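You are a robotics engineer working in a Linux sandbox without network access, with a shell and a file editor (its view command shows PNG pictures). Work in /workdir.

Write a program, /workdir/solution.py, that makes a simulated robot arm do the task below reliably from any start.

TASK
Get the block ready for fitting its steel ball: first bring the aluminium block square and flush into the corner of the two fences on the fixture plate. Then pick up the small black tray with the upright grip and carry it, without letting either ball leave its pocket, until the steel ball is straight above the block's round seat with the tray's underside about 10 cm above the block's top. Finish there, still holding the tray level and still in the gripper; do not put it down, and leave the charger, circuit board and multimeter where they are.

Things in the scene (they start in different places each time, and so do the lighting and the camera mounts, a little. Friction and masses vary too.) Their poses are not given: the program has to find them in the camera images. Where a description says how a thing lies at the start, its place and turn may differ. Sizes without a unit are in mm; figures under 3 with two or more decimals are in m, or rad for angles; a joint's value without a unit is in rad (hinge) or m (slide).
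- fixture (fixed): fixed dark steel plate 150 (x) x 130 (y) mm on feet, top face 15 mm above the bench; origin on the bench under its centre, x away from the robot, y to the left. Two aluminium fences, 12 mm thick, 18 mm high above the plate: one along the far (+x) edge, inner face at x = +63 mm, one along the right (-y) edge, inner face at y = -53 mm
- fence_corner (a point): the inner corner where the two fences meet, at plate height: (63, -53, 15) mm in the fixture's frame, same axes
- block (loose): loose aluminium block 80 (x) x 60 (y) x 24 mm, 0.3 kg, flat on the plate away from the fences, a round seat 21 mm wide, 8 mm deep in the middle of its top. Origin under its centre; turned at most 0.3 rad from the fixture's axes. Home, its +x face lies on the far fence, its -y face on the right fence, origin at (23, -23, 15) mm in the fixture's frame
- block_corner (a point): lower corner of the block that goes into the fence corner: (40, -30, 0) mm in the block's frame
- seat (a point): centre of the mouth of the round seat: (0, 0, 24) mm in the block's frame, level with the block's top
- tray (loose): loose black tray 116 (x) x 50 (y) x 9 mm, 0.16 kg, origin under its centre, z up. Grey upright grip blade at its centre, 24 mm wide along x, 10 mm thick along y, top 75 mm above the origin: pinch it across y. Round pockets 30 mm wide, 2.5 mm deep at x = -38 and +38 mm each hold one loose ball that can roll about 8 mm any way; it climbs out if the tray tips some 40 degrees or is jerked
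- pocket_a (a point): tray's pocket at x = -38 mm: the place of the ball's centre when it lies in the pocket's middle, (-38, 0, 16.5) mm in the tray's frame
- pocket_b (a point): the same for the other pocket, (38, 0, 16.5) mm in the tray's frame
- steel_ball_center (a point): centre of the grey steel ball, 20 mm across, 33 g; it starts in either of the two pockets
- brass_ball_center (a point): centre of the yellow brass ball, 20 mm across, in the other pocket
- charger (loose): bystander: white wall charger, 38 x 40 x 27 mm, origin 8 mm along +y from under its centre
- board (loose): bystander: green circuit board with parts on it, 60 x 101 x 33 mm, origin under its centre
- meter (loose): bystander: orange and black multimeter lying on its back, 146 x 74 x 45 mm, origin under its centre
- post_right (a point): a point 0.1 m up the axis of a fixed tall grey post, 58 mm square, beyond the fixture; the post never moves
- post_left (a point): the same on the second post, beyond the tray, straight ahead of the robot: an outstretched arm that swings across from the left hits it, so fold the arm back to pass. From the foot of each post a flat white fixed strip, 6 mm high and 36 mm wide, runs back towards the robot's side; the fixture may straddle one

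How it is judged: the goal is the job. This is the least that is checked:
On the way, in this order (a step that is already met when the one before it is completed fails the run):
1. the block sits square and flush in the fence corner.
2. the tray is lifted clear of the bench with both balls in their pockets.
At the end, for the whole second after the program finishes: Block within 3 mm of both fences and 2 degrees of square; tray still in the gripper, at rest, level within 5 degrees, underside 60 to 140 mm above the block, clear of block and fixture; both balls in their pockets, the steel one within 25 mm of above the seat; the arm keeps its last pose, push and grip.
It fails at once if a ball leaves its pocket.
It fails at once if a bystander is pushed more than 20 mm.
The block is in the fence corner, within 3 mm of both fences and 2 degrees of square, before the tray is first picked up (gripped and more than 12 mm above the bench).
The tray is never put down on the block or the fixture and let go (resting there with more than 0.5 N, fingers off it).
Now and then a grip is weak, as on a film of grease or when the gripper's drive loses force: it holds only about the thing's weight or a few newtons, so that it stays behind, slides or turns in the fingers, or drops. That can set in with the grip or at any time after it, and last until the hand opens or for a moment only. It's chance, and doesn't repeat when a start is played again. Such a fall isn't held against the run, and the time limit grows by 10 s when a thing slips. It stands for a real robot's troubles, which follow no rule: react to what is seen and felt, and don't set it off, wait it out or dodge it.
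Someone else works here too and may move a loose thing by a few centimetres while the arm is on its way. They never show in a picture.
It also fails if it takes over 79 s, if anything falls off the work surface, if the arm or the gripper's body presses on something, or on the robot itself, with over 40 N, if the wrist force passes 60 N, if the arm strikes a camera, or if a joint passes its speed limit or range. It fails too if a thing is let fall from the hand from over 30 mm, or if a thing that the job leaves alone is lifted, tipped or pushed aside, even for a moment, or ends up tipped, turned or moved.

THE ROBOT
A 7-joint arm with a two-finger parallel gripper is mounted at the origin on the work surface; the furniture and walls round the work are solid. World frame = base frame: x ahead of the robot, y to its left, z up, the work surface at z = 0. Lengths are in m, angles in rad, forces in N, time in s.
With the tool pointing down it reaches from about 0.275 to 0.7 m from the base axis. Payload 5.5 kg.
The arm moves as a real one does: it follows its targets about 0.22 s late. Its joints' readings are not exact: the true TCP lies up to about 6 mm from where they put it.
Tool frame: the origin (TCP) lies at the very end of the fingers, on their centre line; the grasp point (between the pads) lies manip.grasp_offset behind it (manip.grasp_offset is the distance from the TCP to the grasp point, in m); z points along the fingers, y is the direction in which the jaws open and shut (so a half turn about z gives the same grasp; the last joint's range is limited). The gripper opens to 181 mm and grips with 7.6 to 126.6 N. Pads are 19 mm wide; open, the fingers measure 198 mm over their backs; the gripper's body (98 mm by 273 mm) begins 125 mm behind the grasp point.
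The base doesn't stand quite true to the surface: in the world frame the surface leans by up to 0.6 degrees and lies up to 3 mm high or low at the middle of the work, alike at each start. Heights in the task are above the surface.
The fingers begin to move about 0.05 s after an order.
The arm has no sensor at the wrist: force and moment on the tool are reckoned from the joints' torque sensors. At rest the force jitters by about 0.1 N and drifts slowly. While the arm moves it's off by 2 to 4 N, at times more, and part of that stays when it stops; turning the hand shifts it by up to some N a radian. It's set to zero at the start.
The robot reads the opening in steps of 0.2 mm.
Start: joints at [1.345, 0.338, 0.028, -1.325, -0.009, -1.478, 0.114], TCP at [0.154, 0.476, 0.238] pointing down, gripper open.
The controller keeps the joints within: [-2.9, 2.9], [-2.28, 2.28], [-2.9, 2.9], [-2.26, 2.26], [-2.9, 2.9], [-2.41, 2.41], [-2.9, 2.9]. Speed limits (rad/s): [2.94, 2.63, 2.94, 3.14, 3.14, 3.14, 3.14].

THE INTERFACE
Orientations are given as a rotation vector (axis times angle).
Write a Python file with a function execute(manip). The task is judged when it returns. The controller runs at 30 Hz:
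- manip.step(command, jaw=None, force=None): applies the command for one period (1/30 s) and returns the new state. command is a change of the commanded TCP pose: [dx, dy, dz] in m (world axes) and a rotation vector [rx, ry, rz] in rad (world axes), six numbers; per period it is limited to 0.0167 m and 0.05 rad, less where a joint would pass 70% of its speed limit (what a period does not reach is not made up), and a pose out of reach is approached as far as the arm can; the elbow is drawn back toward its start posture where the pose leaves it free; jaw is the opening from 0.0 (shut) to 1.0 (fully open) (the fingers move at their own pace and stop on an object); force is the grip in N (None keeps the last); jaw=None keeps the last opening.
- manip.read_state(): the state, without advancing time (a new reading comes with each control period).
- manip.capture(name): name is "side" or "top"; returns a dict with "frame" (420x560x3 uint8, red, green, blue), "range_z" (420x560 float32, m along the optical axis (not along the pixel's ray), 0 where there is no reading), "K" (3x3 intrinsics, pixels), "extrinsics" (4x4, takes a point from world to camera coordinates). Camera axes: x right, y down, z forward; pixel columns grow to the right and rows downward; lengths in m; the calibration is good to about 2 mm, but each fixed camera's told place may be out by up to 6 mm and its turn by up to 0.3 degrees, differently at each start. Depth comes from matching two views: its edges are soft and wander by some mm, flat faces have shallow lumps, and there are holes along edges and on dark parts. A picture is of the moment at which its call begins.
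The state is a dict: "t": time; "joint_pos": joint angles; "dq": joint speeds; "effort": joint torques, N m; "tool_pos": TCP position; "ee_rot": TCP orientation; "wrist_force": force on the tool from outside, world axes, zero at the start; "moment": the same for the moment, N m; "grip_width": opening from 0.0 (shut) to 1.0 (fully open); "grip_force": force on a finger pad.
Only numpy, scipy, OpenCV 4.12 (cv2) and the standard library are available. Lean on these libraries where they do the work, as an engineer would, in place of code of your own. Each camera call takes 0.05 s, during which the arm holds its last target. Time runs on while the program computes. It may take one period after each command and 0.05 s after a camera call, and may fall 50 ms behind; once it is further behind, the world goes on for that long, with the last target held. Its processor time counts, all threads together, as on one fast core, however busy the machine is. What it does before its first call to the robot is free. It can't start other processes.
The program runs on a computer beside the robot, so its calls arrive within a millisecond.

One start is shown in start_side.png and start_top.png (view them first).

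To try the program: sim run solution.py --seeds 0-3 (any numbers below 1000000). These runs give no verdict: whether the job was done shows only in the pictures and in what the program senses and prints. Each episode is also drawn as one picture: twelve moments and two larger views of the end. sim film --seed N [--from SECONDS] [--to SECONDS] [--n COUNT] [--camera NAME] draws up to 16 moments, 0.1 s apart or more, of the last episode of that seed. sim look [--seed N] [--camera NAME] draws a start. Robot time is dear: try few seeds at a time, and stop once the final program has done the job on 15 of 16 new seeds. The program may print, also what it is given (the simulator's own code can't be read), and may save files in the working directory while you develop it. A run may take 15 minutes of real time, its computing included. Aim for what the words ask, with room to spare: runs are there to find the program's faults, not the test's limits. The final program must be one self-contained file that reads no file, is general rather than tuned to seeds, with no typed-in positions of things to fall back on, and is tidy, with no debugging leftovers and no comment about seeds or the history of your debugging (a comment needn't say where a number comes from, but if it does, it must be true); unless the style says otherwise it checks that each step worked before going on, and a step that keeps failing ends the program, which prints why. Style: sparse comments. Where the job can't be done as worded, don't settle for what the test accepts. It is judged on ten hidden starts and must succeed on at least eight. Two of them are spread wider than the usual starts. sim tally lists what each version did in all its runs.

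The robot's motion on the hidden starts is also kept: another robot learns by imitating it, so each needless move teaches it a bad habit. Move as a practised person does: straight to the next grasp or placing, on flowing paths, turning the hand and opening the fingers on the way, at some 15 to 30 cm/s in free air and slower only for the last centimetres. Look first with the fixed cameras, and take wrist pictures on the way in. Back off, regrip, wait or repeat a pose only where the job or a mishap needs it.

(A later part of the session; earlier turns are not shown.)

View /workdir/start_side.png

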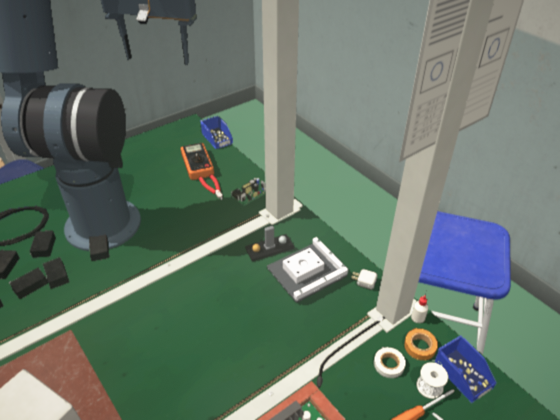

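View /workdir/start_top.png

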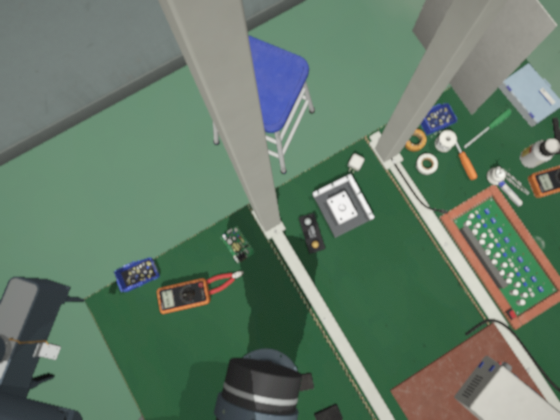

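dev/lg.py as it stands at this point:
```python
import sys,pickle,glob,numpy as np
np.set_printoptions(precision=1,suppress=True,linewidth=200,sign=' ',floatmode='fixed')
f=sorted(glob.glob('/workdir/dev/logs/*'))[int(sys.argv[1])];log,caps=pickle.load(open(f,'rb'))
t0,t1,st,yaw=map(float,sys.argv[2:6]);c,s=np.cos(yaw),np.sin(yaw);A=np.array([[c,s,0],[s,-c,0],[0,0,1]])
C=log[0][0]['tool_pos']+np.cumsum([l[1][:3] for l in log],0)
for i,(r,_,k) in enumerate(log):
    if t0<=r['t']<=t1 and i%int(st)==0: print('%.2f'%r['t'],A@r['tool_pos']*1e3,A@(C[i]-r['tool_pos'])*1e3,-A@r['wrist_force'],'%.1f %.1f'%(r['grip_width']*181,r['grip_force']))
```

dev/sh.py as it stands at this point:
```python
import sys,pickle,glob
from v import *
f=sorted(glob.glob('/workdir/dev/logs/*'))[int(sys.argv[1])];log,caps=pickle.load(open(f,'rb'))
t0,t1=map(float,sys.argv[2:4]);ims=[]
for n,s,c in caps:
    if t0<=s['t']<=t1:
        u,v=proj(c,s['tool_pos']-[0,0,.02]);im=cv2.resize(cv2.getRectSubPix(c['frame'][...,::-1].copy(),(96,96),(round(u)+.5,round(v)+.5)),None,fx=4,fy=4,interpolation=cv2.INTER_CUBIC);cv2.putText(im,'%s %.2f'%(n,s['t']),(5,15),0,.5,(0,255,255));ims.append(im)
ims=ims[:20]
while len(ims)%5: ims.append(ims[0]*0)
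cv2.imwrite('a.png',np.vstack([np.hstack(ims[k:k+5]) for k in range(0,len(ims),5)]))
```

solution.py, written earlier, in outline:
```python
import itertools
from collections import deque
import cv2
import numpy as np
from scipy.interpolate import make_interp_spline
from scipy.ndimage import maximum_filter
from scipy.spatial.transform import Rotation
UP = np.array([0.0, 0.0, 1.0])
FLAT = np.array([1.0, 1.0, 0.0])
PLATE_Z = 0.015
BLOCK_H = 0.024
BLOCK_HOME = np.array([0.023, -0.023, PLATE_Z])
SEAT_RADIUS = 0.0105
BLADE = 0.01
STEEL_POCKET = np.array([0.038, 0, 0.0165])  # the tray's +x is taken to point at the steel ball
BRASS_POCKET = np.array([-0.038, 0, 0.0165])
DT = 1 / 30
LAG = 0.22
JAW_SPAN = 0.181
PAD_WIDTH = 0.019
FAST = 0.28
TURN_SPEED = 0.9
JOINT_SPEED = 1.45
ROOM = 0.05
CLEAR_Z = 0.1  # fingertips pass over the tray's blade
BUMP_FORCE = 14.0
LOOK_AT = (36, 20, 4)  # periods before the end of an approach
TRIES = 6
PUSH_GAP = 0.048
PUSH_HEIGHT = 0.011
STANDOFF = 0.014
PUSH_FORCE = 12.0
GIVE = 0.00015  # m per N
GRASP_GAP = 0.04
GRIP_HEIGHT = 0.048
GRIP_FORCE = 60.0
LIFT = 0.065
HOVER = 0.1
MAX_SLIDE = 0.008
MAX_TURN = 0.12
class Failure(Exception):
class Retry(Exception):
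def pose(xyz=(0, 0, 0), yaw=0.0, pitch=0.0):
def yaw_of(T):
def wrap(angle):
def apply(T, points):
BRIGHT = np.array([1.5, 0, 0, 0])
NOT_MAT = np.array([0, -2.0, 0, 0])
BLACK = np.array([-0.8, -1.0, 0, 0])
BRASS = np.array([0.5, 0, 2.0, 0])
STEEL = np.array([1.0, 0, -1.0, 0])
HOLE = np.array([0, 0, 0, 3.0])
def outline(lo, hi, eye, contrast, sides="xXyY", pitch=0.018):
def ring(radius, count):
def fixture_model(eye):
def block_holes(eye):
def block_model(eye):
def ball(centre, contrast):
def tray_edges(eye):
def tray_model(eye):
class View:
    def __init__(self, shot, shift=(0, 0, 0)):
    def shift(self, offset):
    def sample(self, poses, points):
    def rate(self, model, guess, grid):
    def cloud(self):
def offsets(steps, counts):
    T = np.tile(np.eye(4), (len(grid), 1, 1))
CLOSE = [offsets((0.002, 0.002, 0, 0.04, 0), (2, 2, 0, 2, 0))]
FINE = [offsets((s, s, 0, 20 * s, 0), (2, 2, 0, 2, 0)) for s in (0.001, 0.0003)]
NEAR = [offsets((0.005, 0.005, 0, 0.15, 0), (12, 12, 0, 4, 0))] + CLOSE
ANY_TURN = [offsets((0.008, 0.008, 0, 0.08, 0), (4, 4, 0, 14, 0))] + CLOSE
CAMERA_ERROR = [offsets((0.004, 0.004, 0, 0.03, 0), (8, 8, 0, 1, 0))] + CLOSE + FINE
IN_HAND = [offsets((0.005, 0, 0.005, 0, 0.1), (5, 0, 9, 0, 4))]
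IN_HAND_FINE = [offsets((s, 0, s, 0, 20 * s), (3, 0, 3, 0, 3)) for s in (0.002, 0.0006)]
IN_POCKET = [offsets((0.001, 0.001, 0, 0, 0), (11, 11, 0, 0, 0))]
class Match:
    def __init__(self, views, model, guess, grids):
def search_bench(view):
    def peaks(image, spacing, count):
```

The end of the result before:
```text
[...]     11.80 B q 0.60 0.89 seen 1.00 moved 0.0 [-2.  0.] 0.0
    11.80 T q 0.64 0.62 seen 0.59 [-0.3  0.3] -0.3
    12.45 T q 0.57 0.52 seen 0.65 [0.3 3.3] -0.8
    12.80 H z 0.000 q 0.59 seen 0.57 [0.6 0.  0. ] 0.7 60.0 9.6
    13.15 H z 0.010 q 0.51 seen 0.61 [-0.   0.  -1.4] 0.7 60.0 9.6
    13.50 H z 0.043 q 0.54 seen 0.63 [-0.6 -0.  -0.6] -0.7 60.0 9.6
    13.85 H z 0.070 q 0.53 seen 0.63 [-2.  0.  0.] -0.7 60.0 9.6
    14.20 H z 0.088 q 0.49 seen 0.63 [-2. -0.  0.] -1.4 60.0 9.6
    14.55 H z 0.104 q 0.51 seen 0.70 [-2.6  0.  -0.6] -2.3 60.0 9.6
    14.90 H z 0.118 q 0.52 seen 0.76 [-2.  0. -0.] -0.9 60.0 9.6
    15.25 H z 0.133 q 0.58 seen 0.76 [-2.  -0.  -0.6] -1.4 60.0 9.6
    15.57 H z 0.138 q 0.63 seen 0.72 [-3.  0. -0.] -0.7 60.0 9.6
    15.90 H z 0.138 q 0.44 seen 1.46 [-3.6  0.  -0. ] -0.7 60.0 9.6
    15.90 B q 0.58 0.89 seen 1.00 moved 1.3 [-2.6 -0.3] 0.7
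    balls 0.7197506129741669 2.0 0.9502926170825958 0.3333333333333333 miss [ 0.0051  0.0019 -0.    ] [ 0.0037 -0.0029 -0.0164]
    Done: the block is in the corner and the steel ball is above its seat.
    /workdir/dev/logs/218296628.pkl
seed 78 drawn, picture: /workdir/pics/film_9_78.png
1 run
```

```bash
cd /workdir; ls -la dev/logs; rm dev/logs/218257330.pkl; sim film --seed 1 --from 14.5 --to 19.5 --n 12 --camera side; cd dev; python3 lg.py -1 5.6 7.8 2 0.5; python3 sh.py -2 7 20; cp a.png b.png; python3 sh.py -1 9 20
```

View /workdir/dev/a.png

View /workdir/dev/b.png

View /workdir/pics/film_8_1.png

```text
total 180628
drwxr-xr-x 2 agent agent     4096 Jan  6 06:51 .
drwxr-xr-x 4 agent agent     4096 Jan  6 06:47 ..
-rw-r--r-- 1 agent agent 43128119 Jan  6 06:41 217690596.pkl
-rw-r--r-- 1 agent agent 39840223 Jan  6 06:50 218245218.pkl
-rw-r--r-- 1 agent agent 67108864 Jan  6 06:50 218257330.pkl
-rw-r--r-- 1 agent agent 34869310 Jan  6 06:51 218296628.pkl
picture: /workdir/pics/part_0_1.png
5.62 [ 229.4  468.4   24.4] [ 2.6  2.6  1.6] [ 6.5 -2.5 -1.2] 48.0 0.7
5.68 [ 230.3  468.9   24.8] [ 2.4  2.7  1.2] [ 6.3 -3.4  1.0] 48.0 0.5
5.75 [ 231.1  469.4   25.3] [ 2.2  2.6  0.7] [ 5.1 -2.7  1.0] 48.0 0.4
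5.82 [ 231.9  470.0   25.8] [ 2.1  2.5  0.2] [ 4.5 -2.5  1.5] 48.0 0.4
5.88 [ 232.6  470.6   26.1] [ 2.1  2.4 -0.1] [ 4.7 -3.4  1.9] 48.0 0.4
5.95 [ 233.3  471.1   26.2] [ 2.2  2.4 -0.2] [ 5.0 -2.7  2.1] 48.0 0.4
6.02 [ 234.0  471.6   26.2] [ 2.2  2.4 -0.2] [ 5.7 -3.0  1.7] 48.0 0.6
6.08 [ 234.7  472.1   26.2] [ 2.2  2.4 -0.2] [ 5.8 -3.5  1.0] 48.0 0.5
6.15 [ 235.4  472.6   26.2] [ 2.2  2.4 -0.2] [ 6.2 -4.4  1.5] 48.0 0.5
6.22 [ 236.1  473.1   26.3] [ 2.1  2.5 -0.3] [ 6.4 -4.1  0.4] 48.0 0.5
6.28 [ 236.8  473.6   26.3] [ 2.1  2.5 -0.3] [ 5.9 -3.8  0.5] 48.0 0.5
6.35 [ 237.5  474.2   26.3] [ 2.0  2.5 -0.3] [ 6.2 -3.5  0.6] 48.0 0.5
6.42 [ 238.2  474.8   26.3] [ 2.0  2.4 -0.3] [ 6.1 -3.9  0.3] 48.0 0.5
6.48 [ 238.9  475.4   26.4] [ 2.0  2.4 -0.4] [ 5.0 -4.4  0.1] 48.0 0.5
6.55 [ 239.6  475.9   26.4] [ 2.0  2.4 -0.4] [ 5.1 -2.3  0.4] 48.0 1.0
6.62 [ 240.1  476.3   26.3] [ 2.2  2.4 -0.3] [ 7.1  1.8 -0.1] 48.0 3.2
6.68 [ 240.4  476.5   26.1] [ 2.4  1.7 -0.1] [11.4  7.7 -5.6] 48.0 6.2
6.75 [ 240.5  476.6   25.9] [ 2.2  0.6  0.1] [ 14.9  11.5 -12.3] 48.0 8.6
6.82 [ 240.5  476.7   25.8] [-1.7 -1.4  0.1] [ 19.4  13.6 -15.2] 48.0 10.3
6.88 [ 240.6  476.9   26.2] [-2.1 -1.8 -0.1] [23.0 19.8 -0.3] 48.0 13.3
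6.95 [ 240.6  477.0   26.8] [ 1.0  1.3 -0.8] [ 18.7  17.2   4.0] 48.0 12.5
7.02 [ 240.5  476.8   27.4] [ 0.8  1.3 -1.4] [ 14.4   9.9   3.8] 48.0 9.3
7.08 [ 240.6  477.0   27.7] [-0.1  0.5 -1.7] [ 19.5  18.8   2.2] 48.0 13.1
7.15 [ 240.7  477.1   27.5] [-1.4 -0.6 -1.5] [22.4 22.9 -1.5] 48.2 14.8
7.22 [ 240.7  477.1   27.2] [-2.9 -1.8 -1.2] [21.7 24.8 -2.4] 48.2 15.5
7.28 [ 240.5  476.9   27.1] [-4.0 -2.5 -1.1] [14.0 12.0 -0.4] 48.0 10.2
7.35 [ 240.4  476.8   27.4] [-4.7 -3.1 -1.4] [ 9.8  9.4  2.0] 48.0 8.6
7.42 [ 240.3  476.8   27.9] [-4.8 -3.2 -1.9] [ 5.9  6.6  2.1] 48.0 6.9
7.48 [ 240.1  476.8   28.4] [-4.7 -3.2 -2.4] [ 2.7  5.2  1.4] 48.0 5.6
7.55 [ 239.9  476.8   28.8] [-4.4 -3.2 -2.8] [ 3.4  3.4  1.4] 48.0 4.9
7.62 [ 239.6  476.8   29.1] [-4.1 -3.2 -3.1] [ 3.3  2.6  1.0] 48.0 4.6
7.68 [ 239.4  476.8   29.1] [-3.9 -3.2 -3.1] [ 3.1  1.9  0.9] 48.0 4.4
7.75 [ 239.2  476.8   29.1] [-7.6 -6.5 -6.1] [ 3.2  1.4  0.9] 48.0 4.3
```

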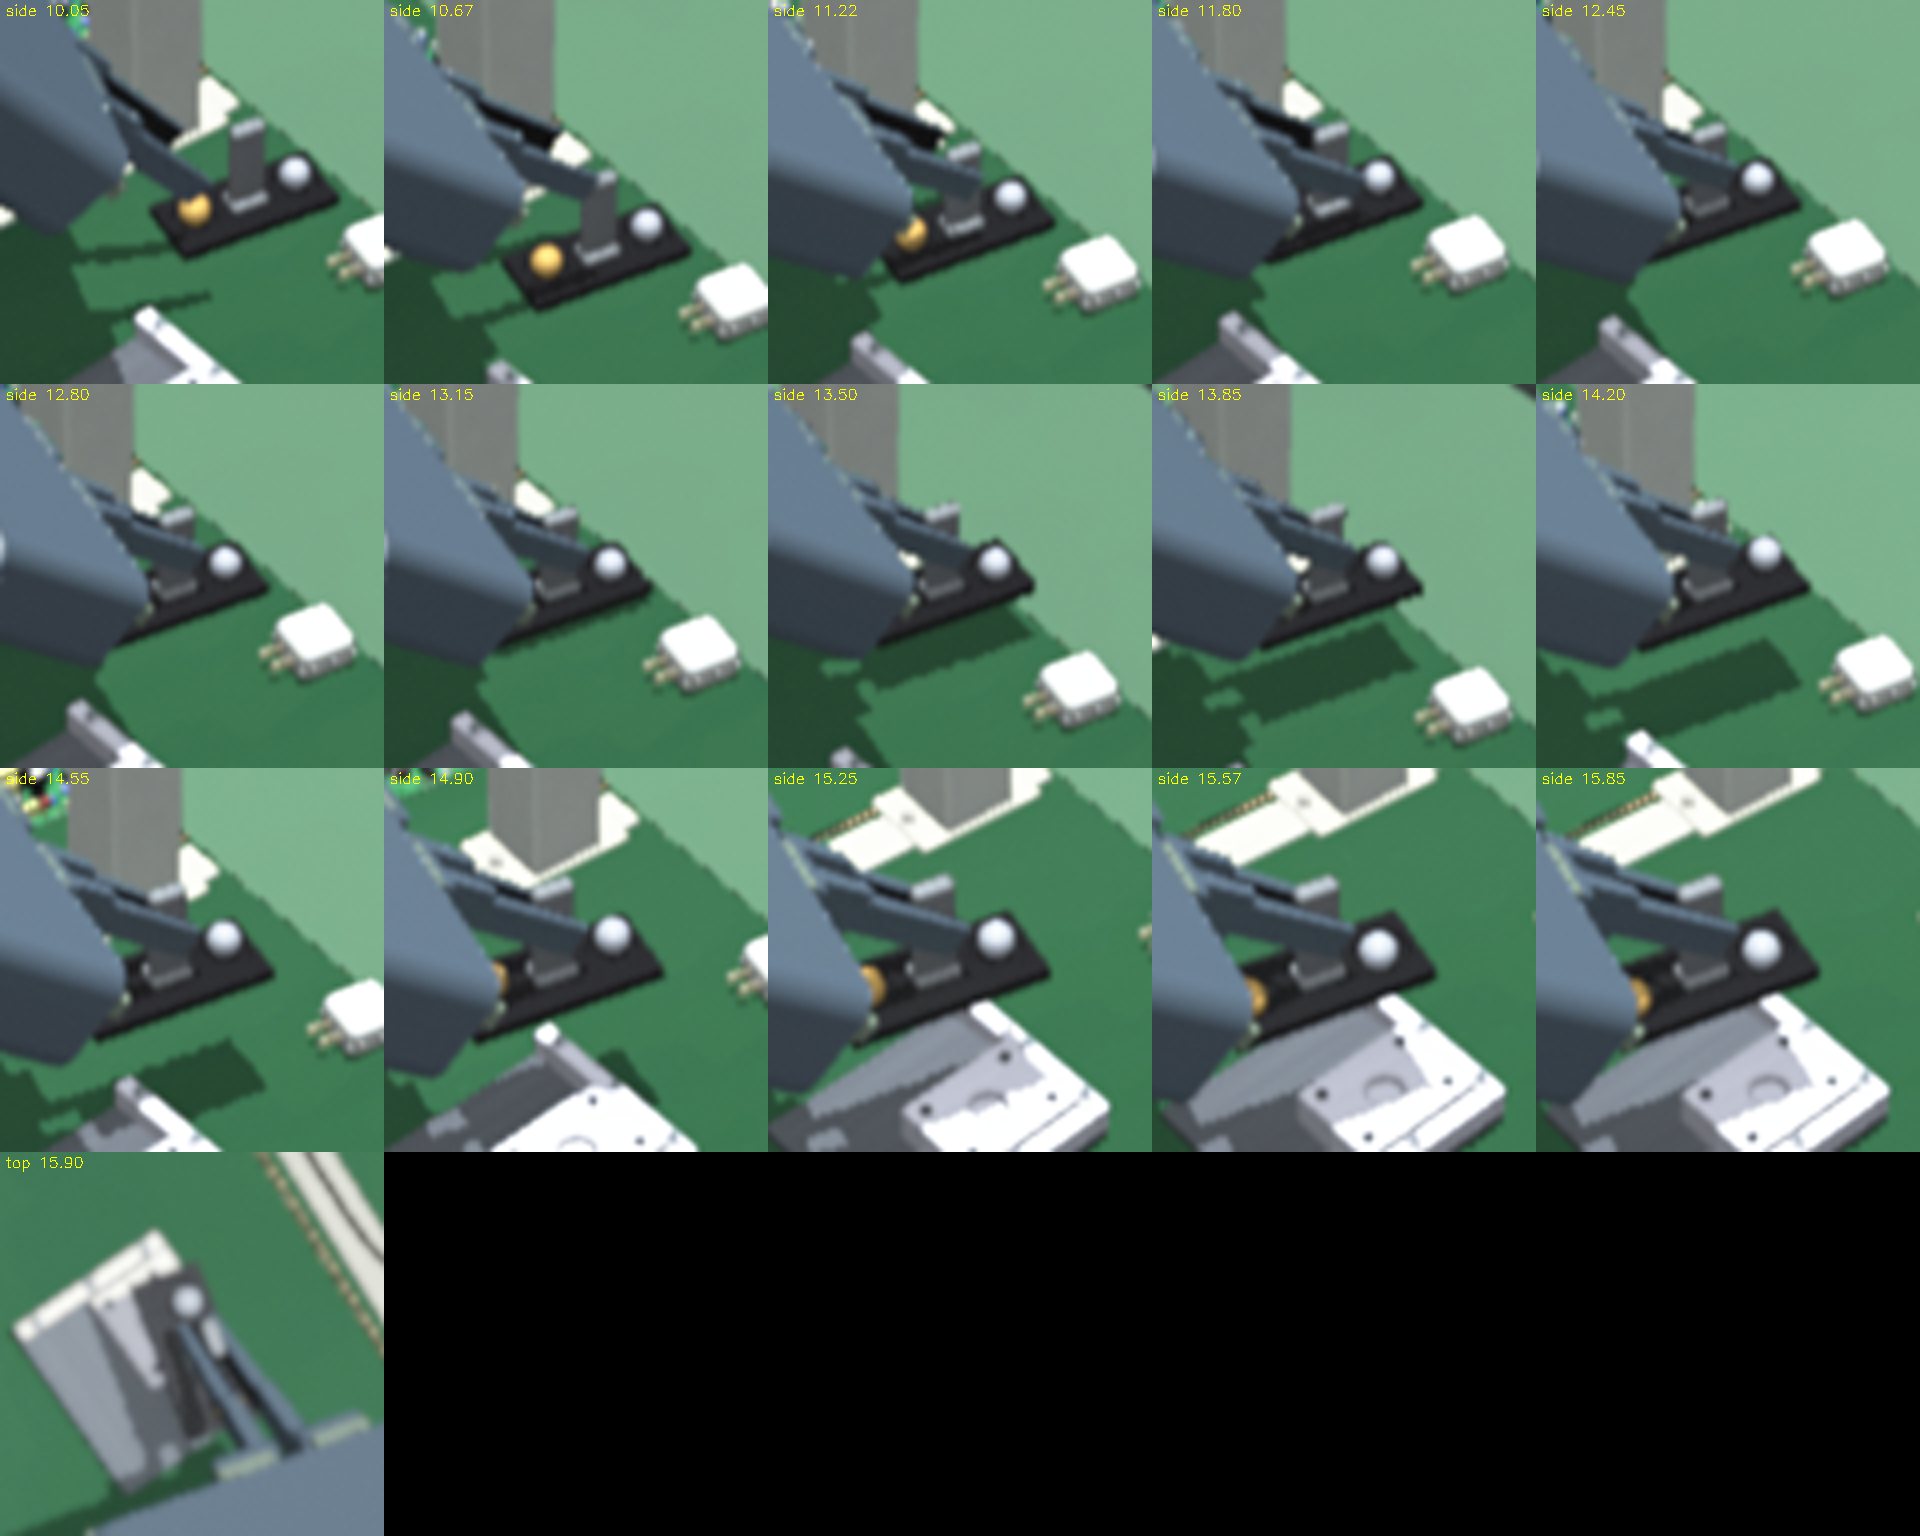

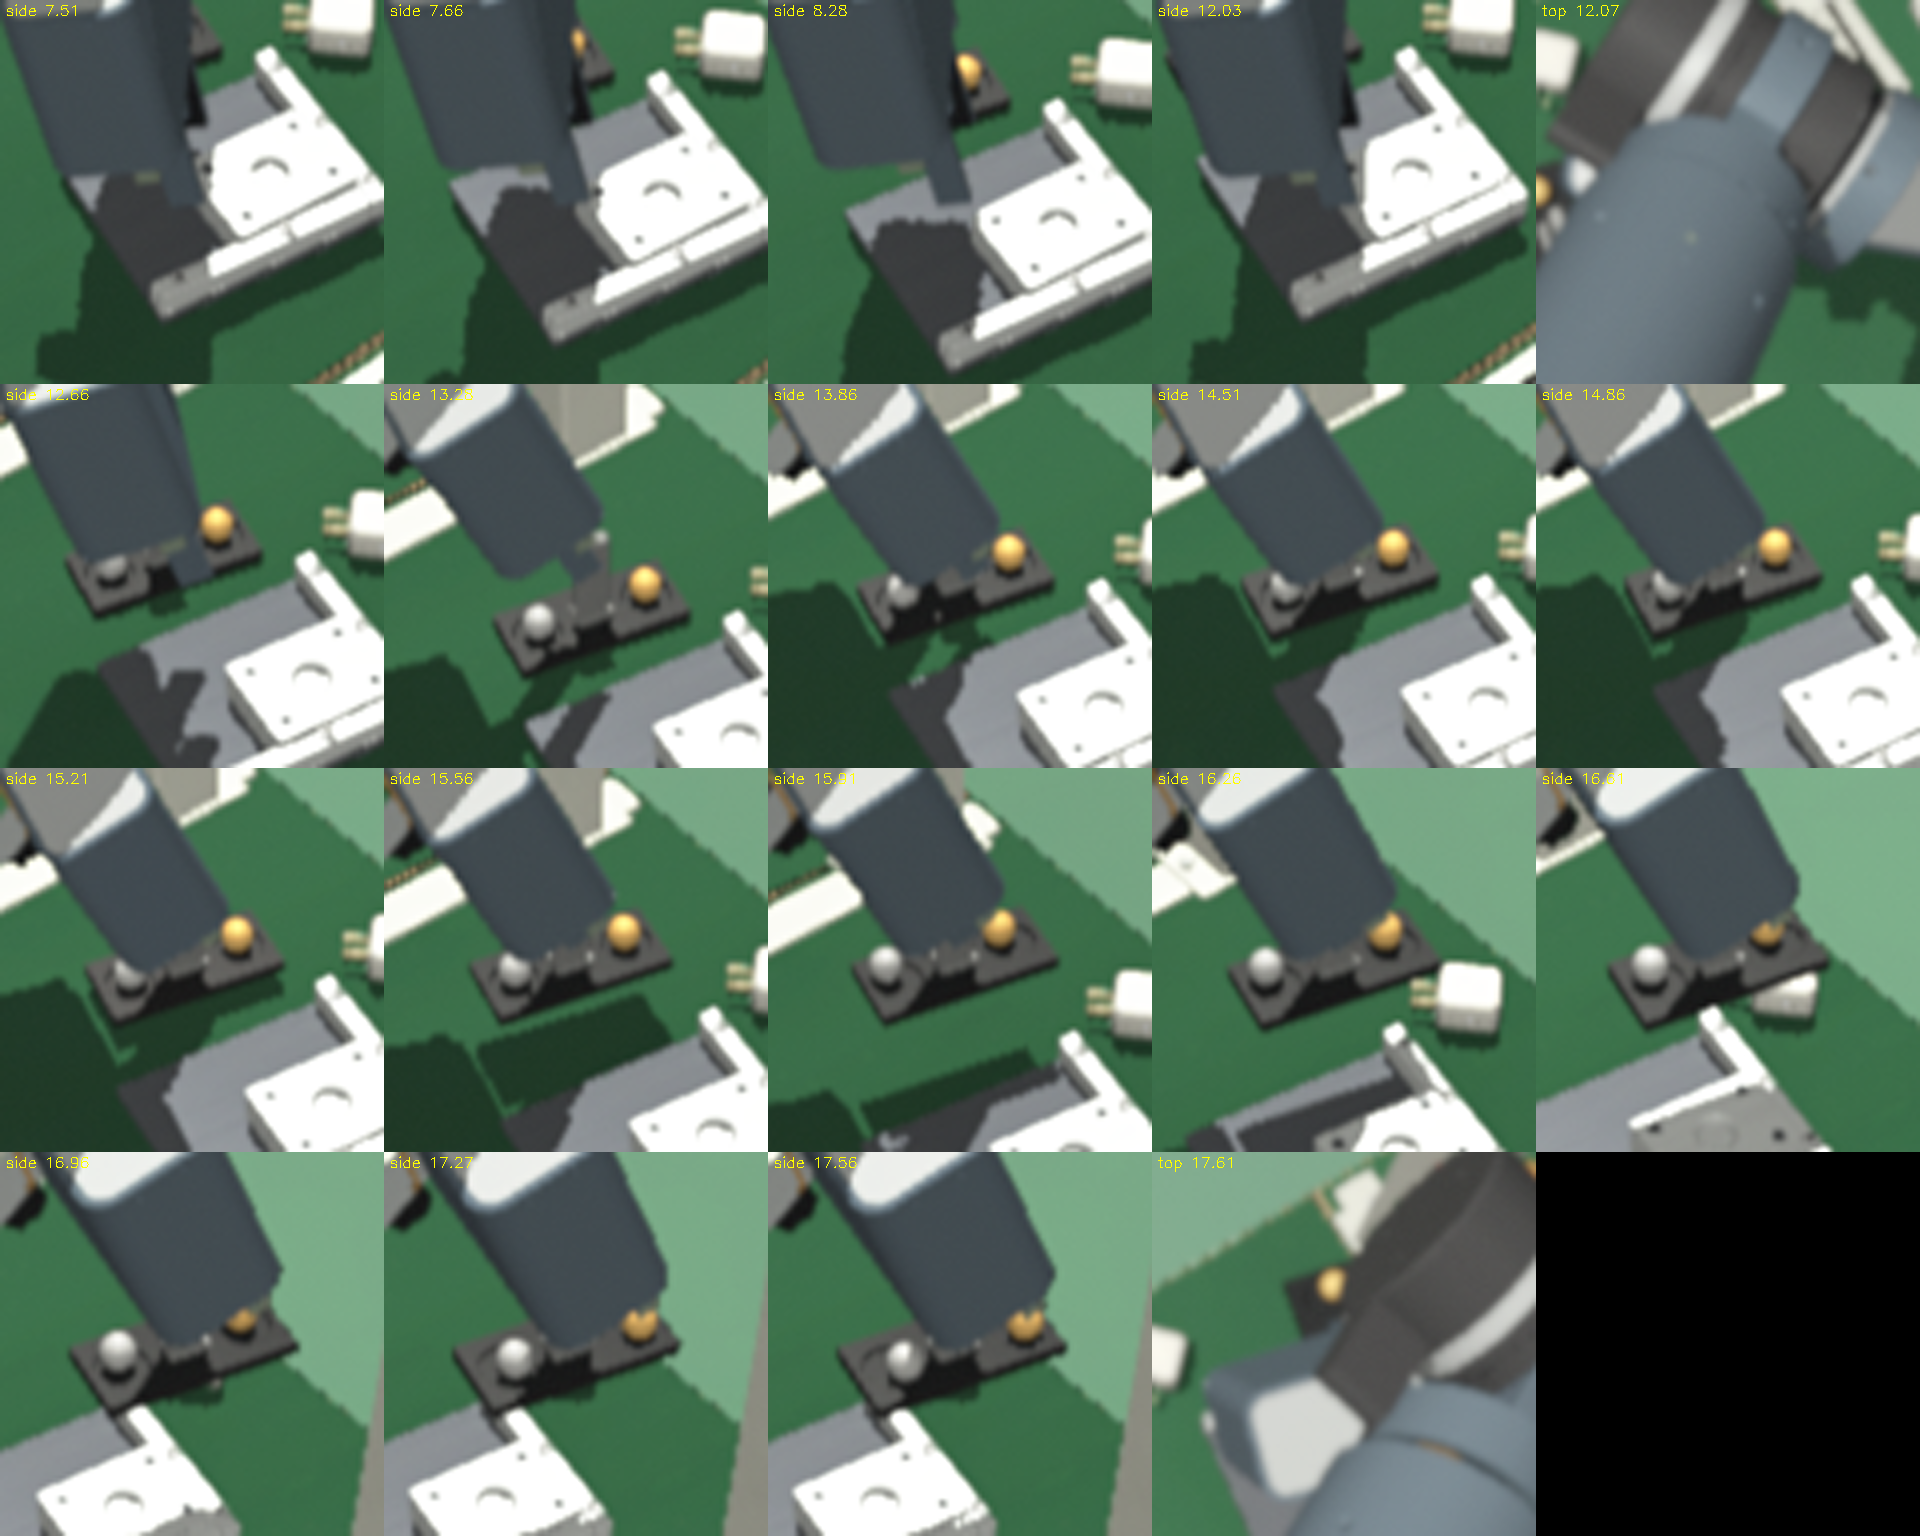

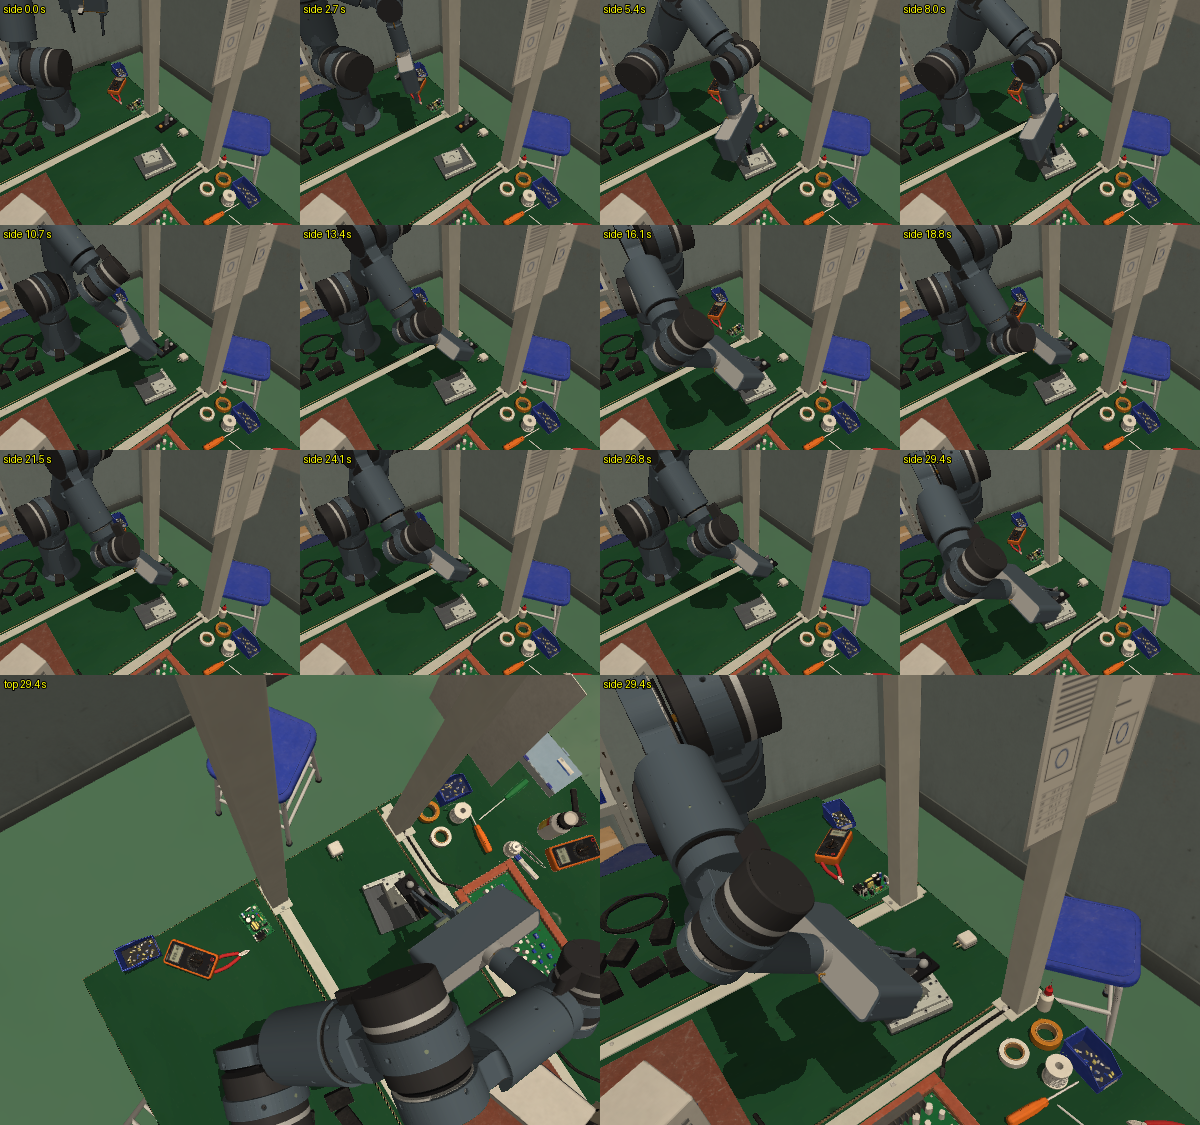

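```bash
cd /workdir/dev; python3 lg.py -2 5.4 7.3 2 0.36; python3 lg.py -2 9.6 10.7 2 0.36
cat > t5.py <<'E'
import sys,pickle;sys.path.insert(0,'..')
from solution import *
S=pickle.load(open('set.pkl','rb'));res=pickle.load(open('res.pkl','rb'))
for i,f in enumerate(sorted(__import__('glob').glob('logs/*'))): pass
def mk(both,g,plate):
    def m(eye):
        p=[]
        for lo,hi,sd in(((0.063,-0.053,0.015),(0.075,0.065,0.033),"xXY"),((-0.075,-0.065,0.015),(0.063,-0.053,0.033),"xyY")):
            if both!=2: p+=outline(lo,hi,eye,BRIGHT*g,sd)
            if both: p+=outline(lo[:2]+(0.033,),hi,eye,BRIGHT*g,sd)
        if plate: p+=outline((-0.075,-0.053,0.012),(0.063,0.065,0.015),eye,NOT_MAT,"xY")
        return p
    return m
V={s:[View(S[s][n]) for n in('top','side')] for s in S}
B={s:[Match([v],block_holes,Match([v],block_model,res[s][1],NEAR).pose,FINE) for v in V[s]] for s in S}
print('hole q',np.percentile([[b.quality for b in B[s]] for s in S],[0,5,50],axis=0))
T={s:[Match([v],tray_model,res[s][2],NEAR).quality for v in V[s]] for s in S};print(np.percentile(list(T.values()),[0,5,50],axis=0))
for a in((0,1,1),(1,1,1),(2,1,1),(0,.5,1),(1,.5,1),(2,.5,1),(1,1,0),(2,1,0)):
    D=[];Q=[]
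    for s in S:
        F=[Match([v],mk(*a),b.pose@np.linalg.inv(res[s][1])@res[s][0],CLOSE*2+FINE) for v,b in zip(V[s],B[s])]
        r=[np.linalg.inv(f.pose)@b.pose for f,b in zip(F,B[s])];D.append([*(r[1]-r[0])[:2,3]*1e3,np.degrees(yaw_of(F[1].pose)-yaw_of(F[0].pose))]);Q.append([f.quality for f in F])
    print(a,np.mean(D,0).round(2),np.std(D,0).round(2),np.abs(D).max(0).round(1),np.min(Q,0))
E
OMP_NUM_THREADS=1 python3 t5.py
```

```text
5.41 [ 354.3  459.1   26.4] [ 1.9  2.5 -0.4] [ 4.3  1.0 -1.8] 48.0 0.4
5.47 [ 354.9  459.8   26.3] [ 1.8  2.3 -0.3] [ 4.4  0.7 -1.3] 48.0 0.4
5.54 [ 355.5  460.4   26.1] [ 1.8  2.2 -0.1] [ 4.8  1.0 -1.5] 48.0 0.4
5.61 [ 356.0  461.0   25.9] [ 1.9  2.2  0.1] [ 4.5  1.0 -1.4] 48.0 0.5
5.67 [ 356.5  461.5   25.7] [ 1.9  2.3  0.3] [ 4.2  0.6 -1.7] 48.0 0.5
5.74 [ 357.0  462.0   25.5] [ 2.0  2.4  0.5] [ 4.2  0.1 -2.0] 48.0 0.5
5.81 [ 357.5  462.5   25.3] [ 2.1  2.5  0.7] [ 4.5  0.3 -2.5] 48.0 0.5
5.88 [ 358.1  463.0   25.1] [ 2.2  2.6  0.9] [ 4.6  0.1 -2.6] 48.0 0.5
5.94 [ 358.6  463.5   25.0] [ 2.2  2.6  1.0] [ 4.5  1.0 -2.6] 48.0 0.5
6.01 [ 359.2  464.1   24.9] [ 2.2  2.6  1.1] [ 4.2  1.2 -2.3] 48.0 0.5
6.08 [ 359.7  464.7   24.8] [ 2.2  2.6  1.2] [ 4.1  1.3 -1.9] 48.0 0.5
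6.14 [ 360.3  465.2   24.8] [ 2.3  2.6  1.2] [ 3.6  0.9 -1.9] 48.0 0.5
6.21 [ 360.9  465.8   24.8] [ 2.3  2.5  1.2] [ 3.6  0.6 -1.2] 48.0 0.5
6.28 [ 361.6  466.4   25.1] [ 2.3  2.5  0.9] [ 2.8 -0.8  0.8] 48.0 0.4
6.34 [ 362.4  467.1   25.6] [ 2.2  2.4  0.4] [ 2.6 -1.3  1.1] 48.0 0.4
6.41 [ 363.1  467.7   25.9] [ 2.1  2.5  0.1] [ 4.3 -0.7  2.0] 48.0 1.3
6.47 [ 363.3  468.2   26.0] [ 2.5  2.6 -0.0] [ 7.8  0.4  2.3] 48.0 2.3
6.54 [ 363.5  468.8   26.0] [ 2.3  2.6 -0.0] [ 10.4   0.6   1.5] 48.0 3.5
6.61 [ 363.6  469.4   26.1] [ 2.0  2.6 -0.1] [ 12.6   1.8   1.7] 48.0 4.4
6.67 [ 363.7  470.0   26.0] [ 1.9  2.5 -0.0] [ 13.0   1.8   1.4] 48.0 4.8
6.74 [ 363.7  470.3   25.8] [ 2.0  2.7  0.2] [ 12.0   4.3   0.2] 48.0 4.9
6.81 [ 363.7  470.4   25.5] [ 2.2  2.5  0.5] [12.3  7.0 -6.0] 48.0 5.8
6.88 [ 363.8  470.6   25.5] [-1.7 -1.1  0.0] [12.8  9.1 -7.3] 48.0 6.6
6.94 [ 363.9  470.7   25.6] [-2.1 -1.3 -0.0] [15.6 12.0 -2.8] 48.0 7.9
7.01 [ 364.2  471.0   26.4] [-3.1 -2.0 -0.6] [ 20.1  15.6   1.8] 48.0 10.8
7.08 [ 364.0  470.7   27.2] [-4.3 -2.7 -0.3] [ 10.2   3.9   3.3] 48.0 5.1
7.14 [ 363.9  470.7   28.1] [-6.1 -3.9  1.6] [ 7.4  3.6  2.8] 48.0 3.9
7.21 [ 363.5  470.5   29.0] [-7.7 -4.8  6.1] [ 5.3  1.1  1.8] 48.0 1.3
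7.28 [ 362.6  470.1   30.5] [-8.2 -5.3 12.9] [ 3.8 -0.5 -0.1] 48.0 0.0
9.62 [ 359.7  468.8   26.3] [ 1.4  2.1 -0.3] [ 4.3 -0.3 -1.2] 48.0 0.0
9.69 [ 360.3  469.4   26.4] [ 1.5  2.2 -0.4] [ 3.8 -0.6 -0.8] 48.0 0.0
9.76 [ 360.8  470.0   26.4] [ 1.5  2.2 -0.4] [ 3.7 -0.2 -0.9] 48.0 0.0
9.82 [ 361.3  470.6   26.4] [ 1.6  2.3 -0.4] [ 4.4  0.5 -0.7] 48.0 0.3
9.89 [ 361.8  471.1   26.3] [ 1.7  2.4 -0.3] [ 4.2  1.2  0.2] 48.0 0.8
9.96 [ 362.5  471.6   26.3] [ 1.6  2.5 -0.3] [ 3.9  1.7  0.2] 48.0 1.1
10.03 [ 363.2  472.1   26.3] [ 1.5  2.5 -0.3] [ 3.8  2.8 -0.9] 48.0 1.8
10.09 [ 363.4  472.3   26.1] [ 1.9  2.6 -0.1] [ 6.2  6.0 -3.6] 48.0 3.3
10.16 [ 363.6  472.4   26.0] [ 2.0  2.3 -0.0] [ 7.4  9.0 -7.0] 48.0 4.7
10.22 [ 364.1  472.5   25.9] [ 1.8  2.0  0.1] [ 7.9 10.4 -8.9] 48.0 5.7
10.29 [ 364.4  472.5   25.8] [ 1.7  1.9  0.2] [10.2 10.5 -9.0] 48.0 6.4
10.36 [ 364.4  472.5   25.8] [ 1.6  2.0  0.2] [11.1 10.7 -9.7] 48.0 6.8
10.43 [ 364.4  472.5   25.7] [-1.8 -1.1  0.1] [ 12.2  11.0 -11.0] 48.0 7.1
10.49 [ 364.5  472.5   25.7] [-2.2 -1.3  0.3] [ 13.4  11.1 -11.0] 48.0 7.6
10.56 [ 364.4  472.6   25.7] [-3.3 -2.0  0.8] [ 12.0  12.4 -11.2] 48.0 7.8
10.62 [ 364.3  472.4   25.5] [-4.8 -2.9  2.8] [ 4.6  4.6 -5.0] 48.0 3.9
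10.69 [ 364.0  472.1   25.3] [-6.6 -3.9  6.9] [ 0.6  1.0 -0.4] 48.0 1.4
hole q [[0.30765602 0.71113604]
 [0.33813393 0.85909   ]
 [0.39783104 0.92908067]]
[[0.30606171 0.41313204]
 [0.33945247 0.4492487 ]
 [0.46045658 0.58543053]]
(0, 1, 1) [ 0.34 -1.2  -0.09] [0.68 0.89 0.43] [1.8 4.6 1.9] [0.3807072  0.53843087]
(1, 1, 1) [ 0.86 -0.46 -0.07] [0.55 0.6  0.39] [2.  1.7 1.9] [0.38579676 0.58944452]
(2, 1, 1) [ 0.68  1.31 -0.04] [0.52 0.66 0.33] [1.6 3.4 0.8] [0.42751876 0.55077797]
(0, 0.5, 1) [ 0.1  -0.58  0.02] [0.63 0.7  0.41] [1.6 2.  1.6] [0.26396373 0.38851151]
(1, 0.5, 1) [ 0.59 -0.25 -0.03] [0.58 0.65 0.37] [1.9 2.1 1.3] [0.24857251 0.39009473]
(2, 0.5, 1) [ 0.24  1.45 -0.06] [0.61 0.72 0.39] [1.5 3.3 1. ] [0.28909153 0.41611874]
(1, 1, 0) [ 1.16 -1.26 -0.15] [0.64 0.82 0.48] [2.7 5.2 2.4] [0.37673795 0.59630406]
(2, 1, 0) [ 1.43  0.66 -0.01] [0.59 0.75 0.39] [2.7 3.4 1. ] [0.42214274 0.50236905]
```

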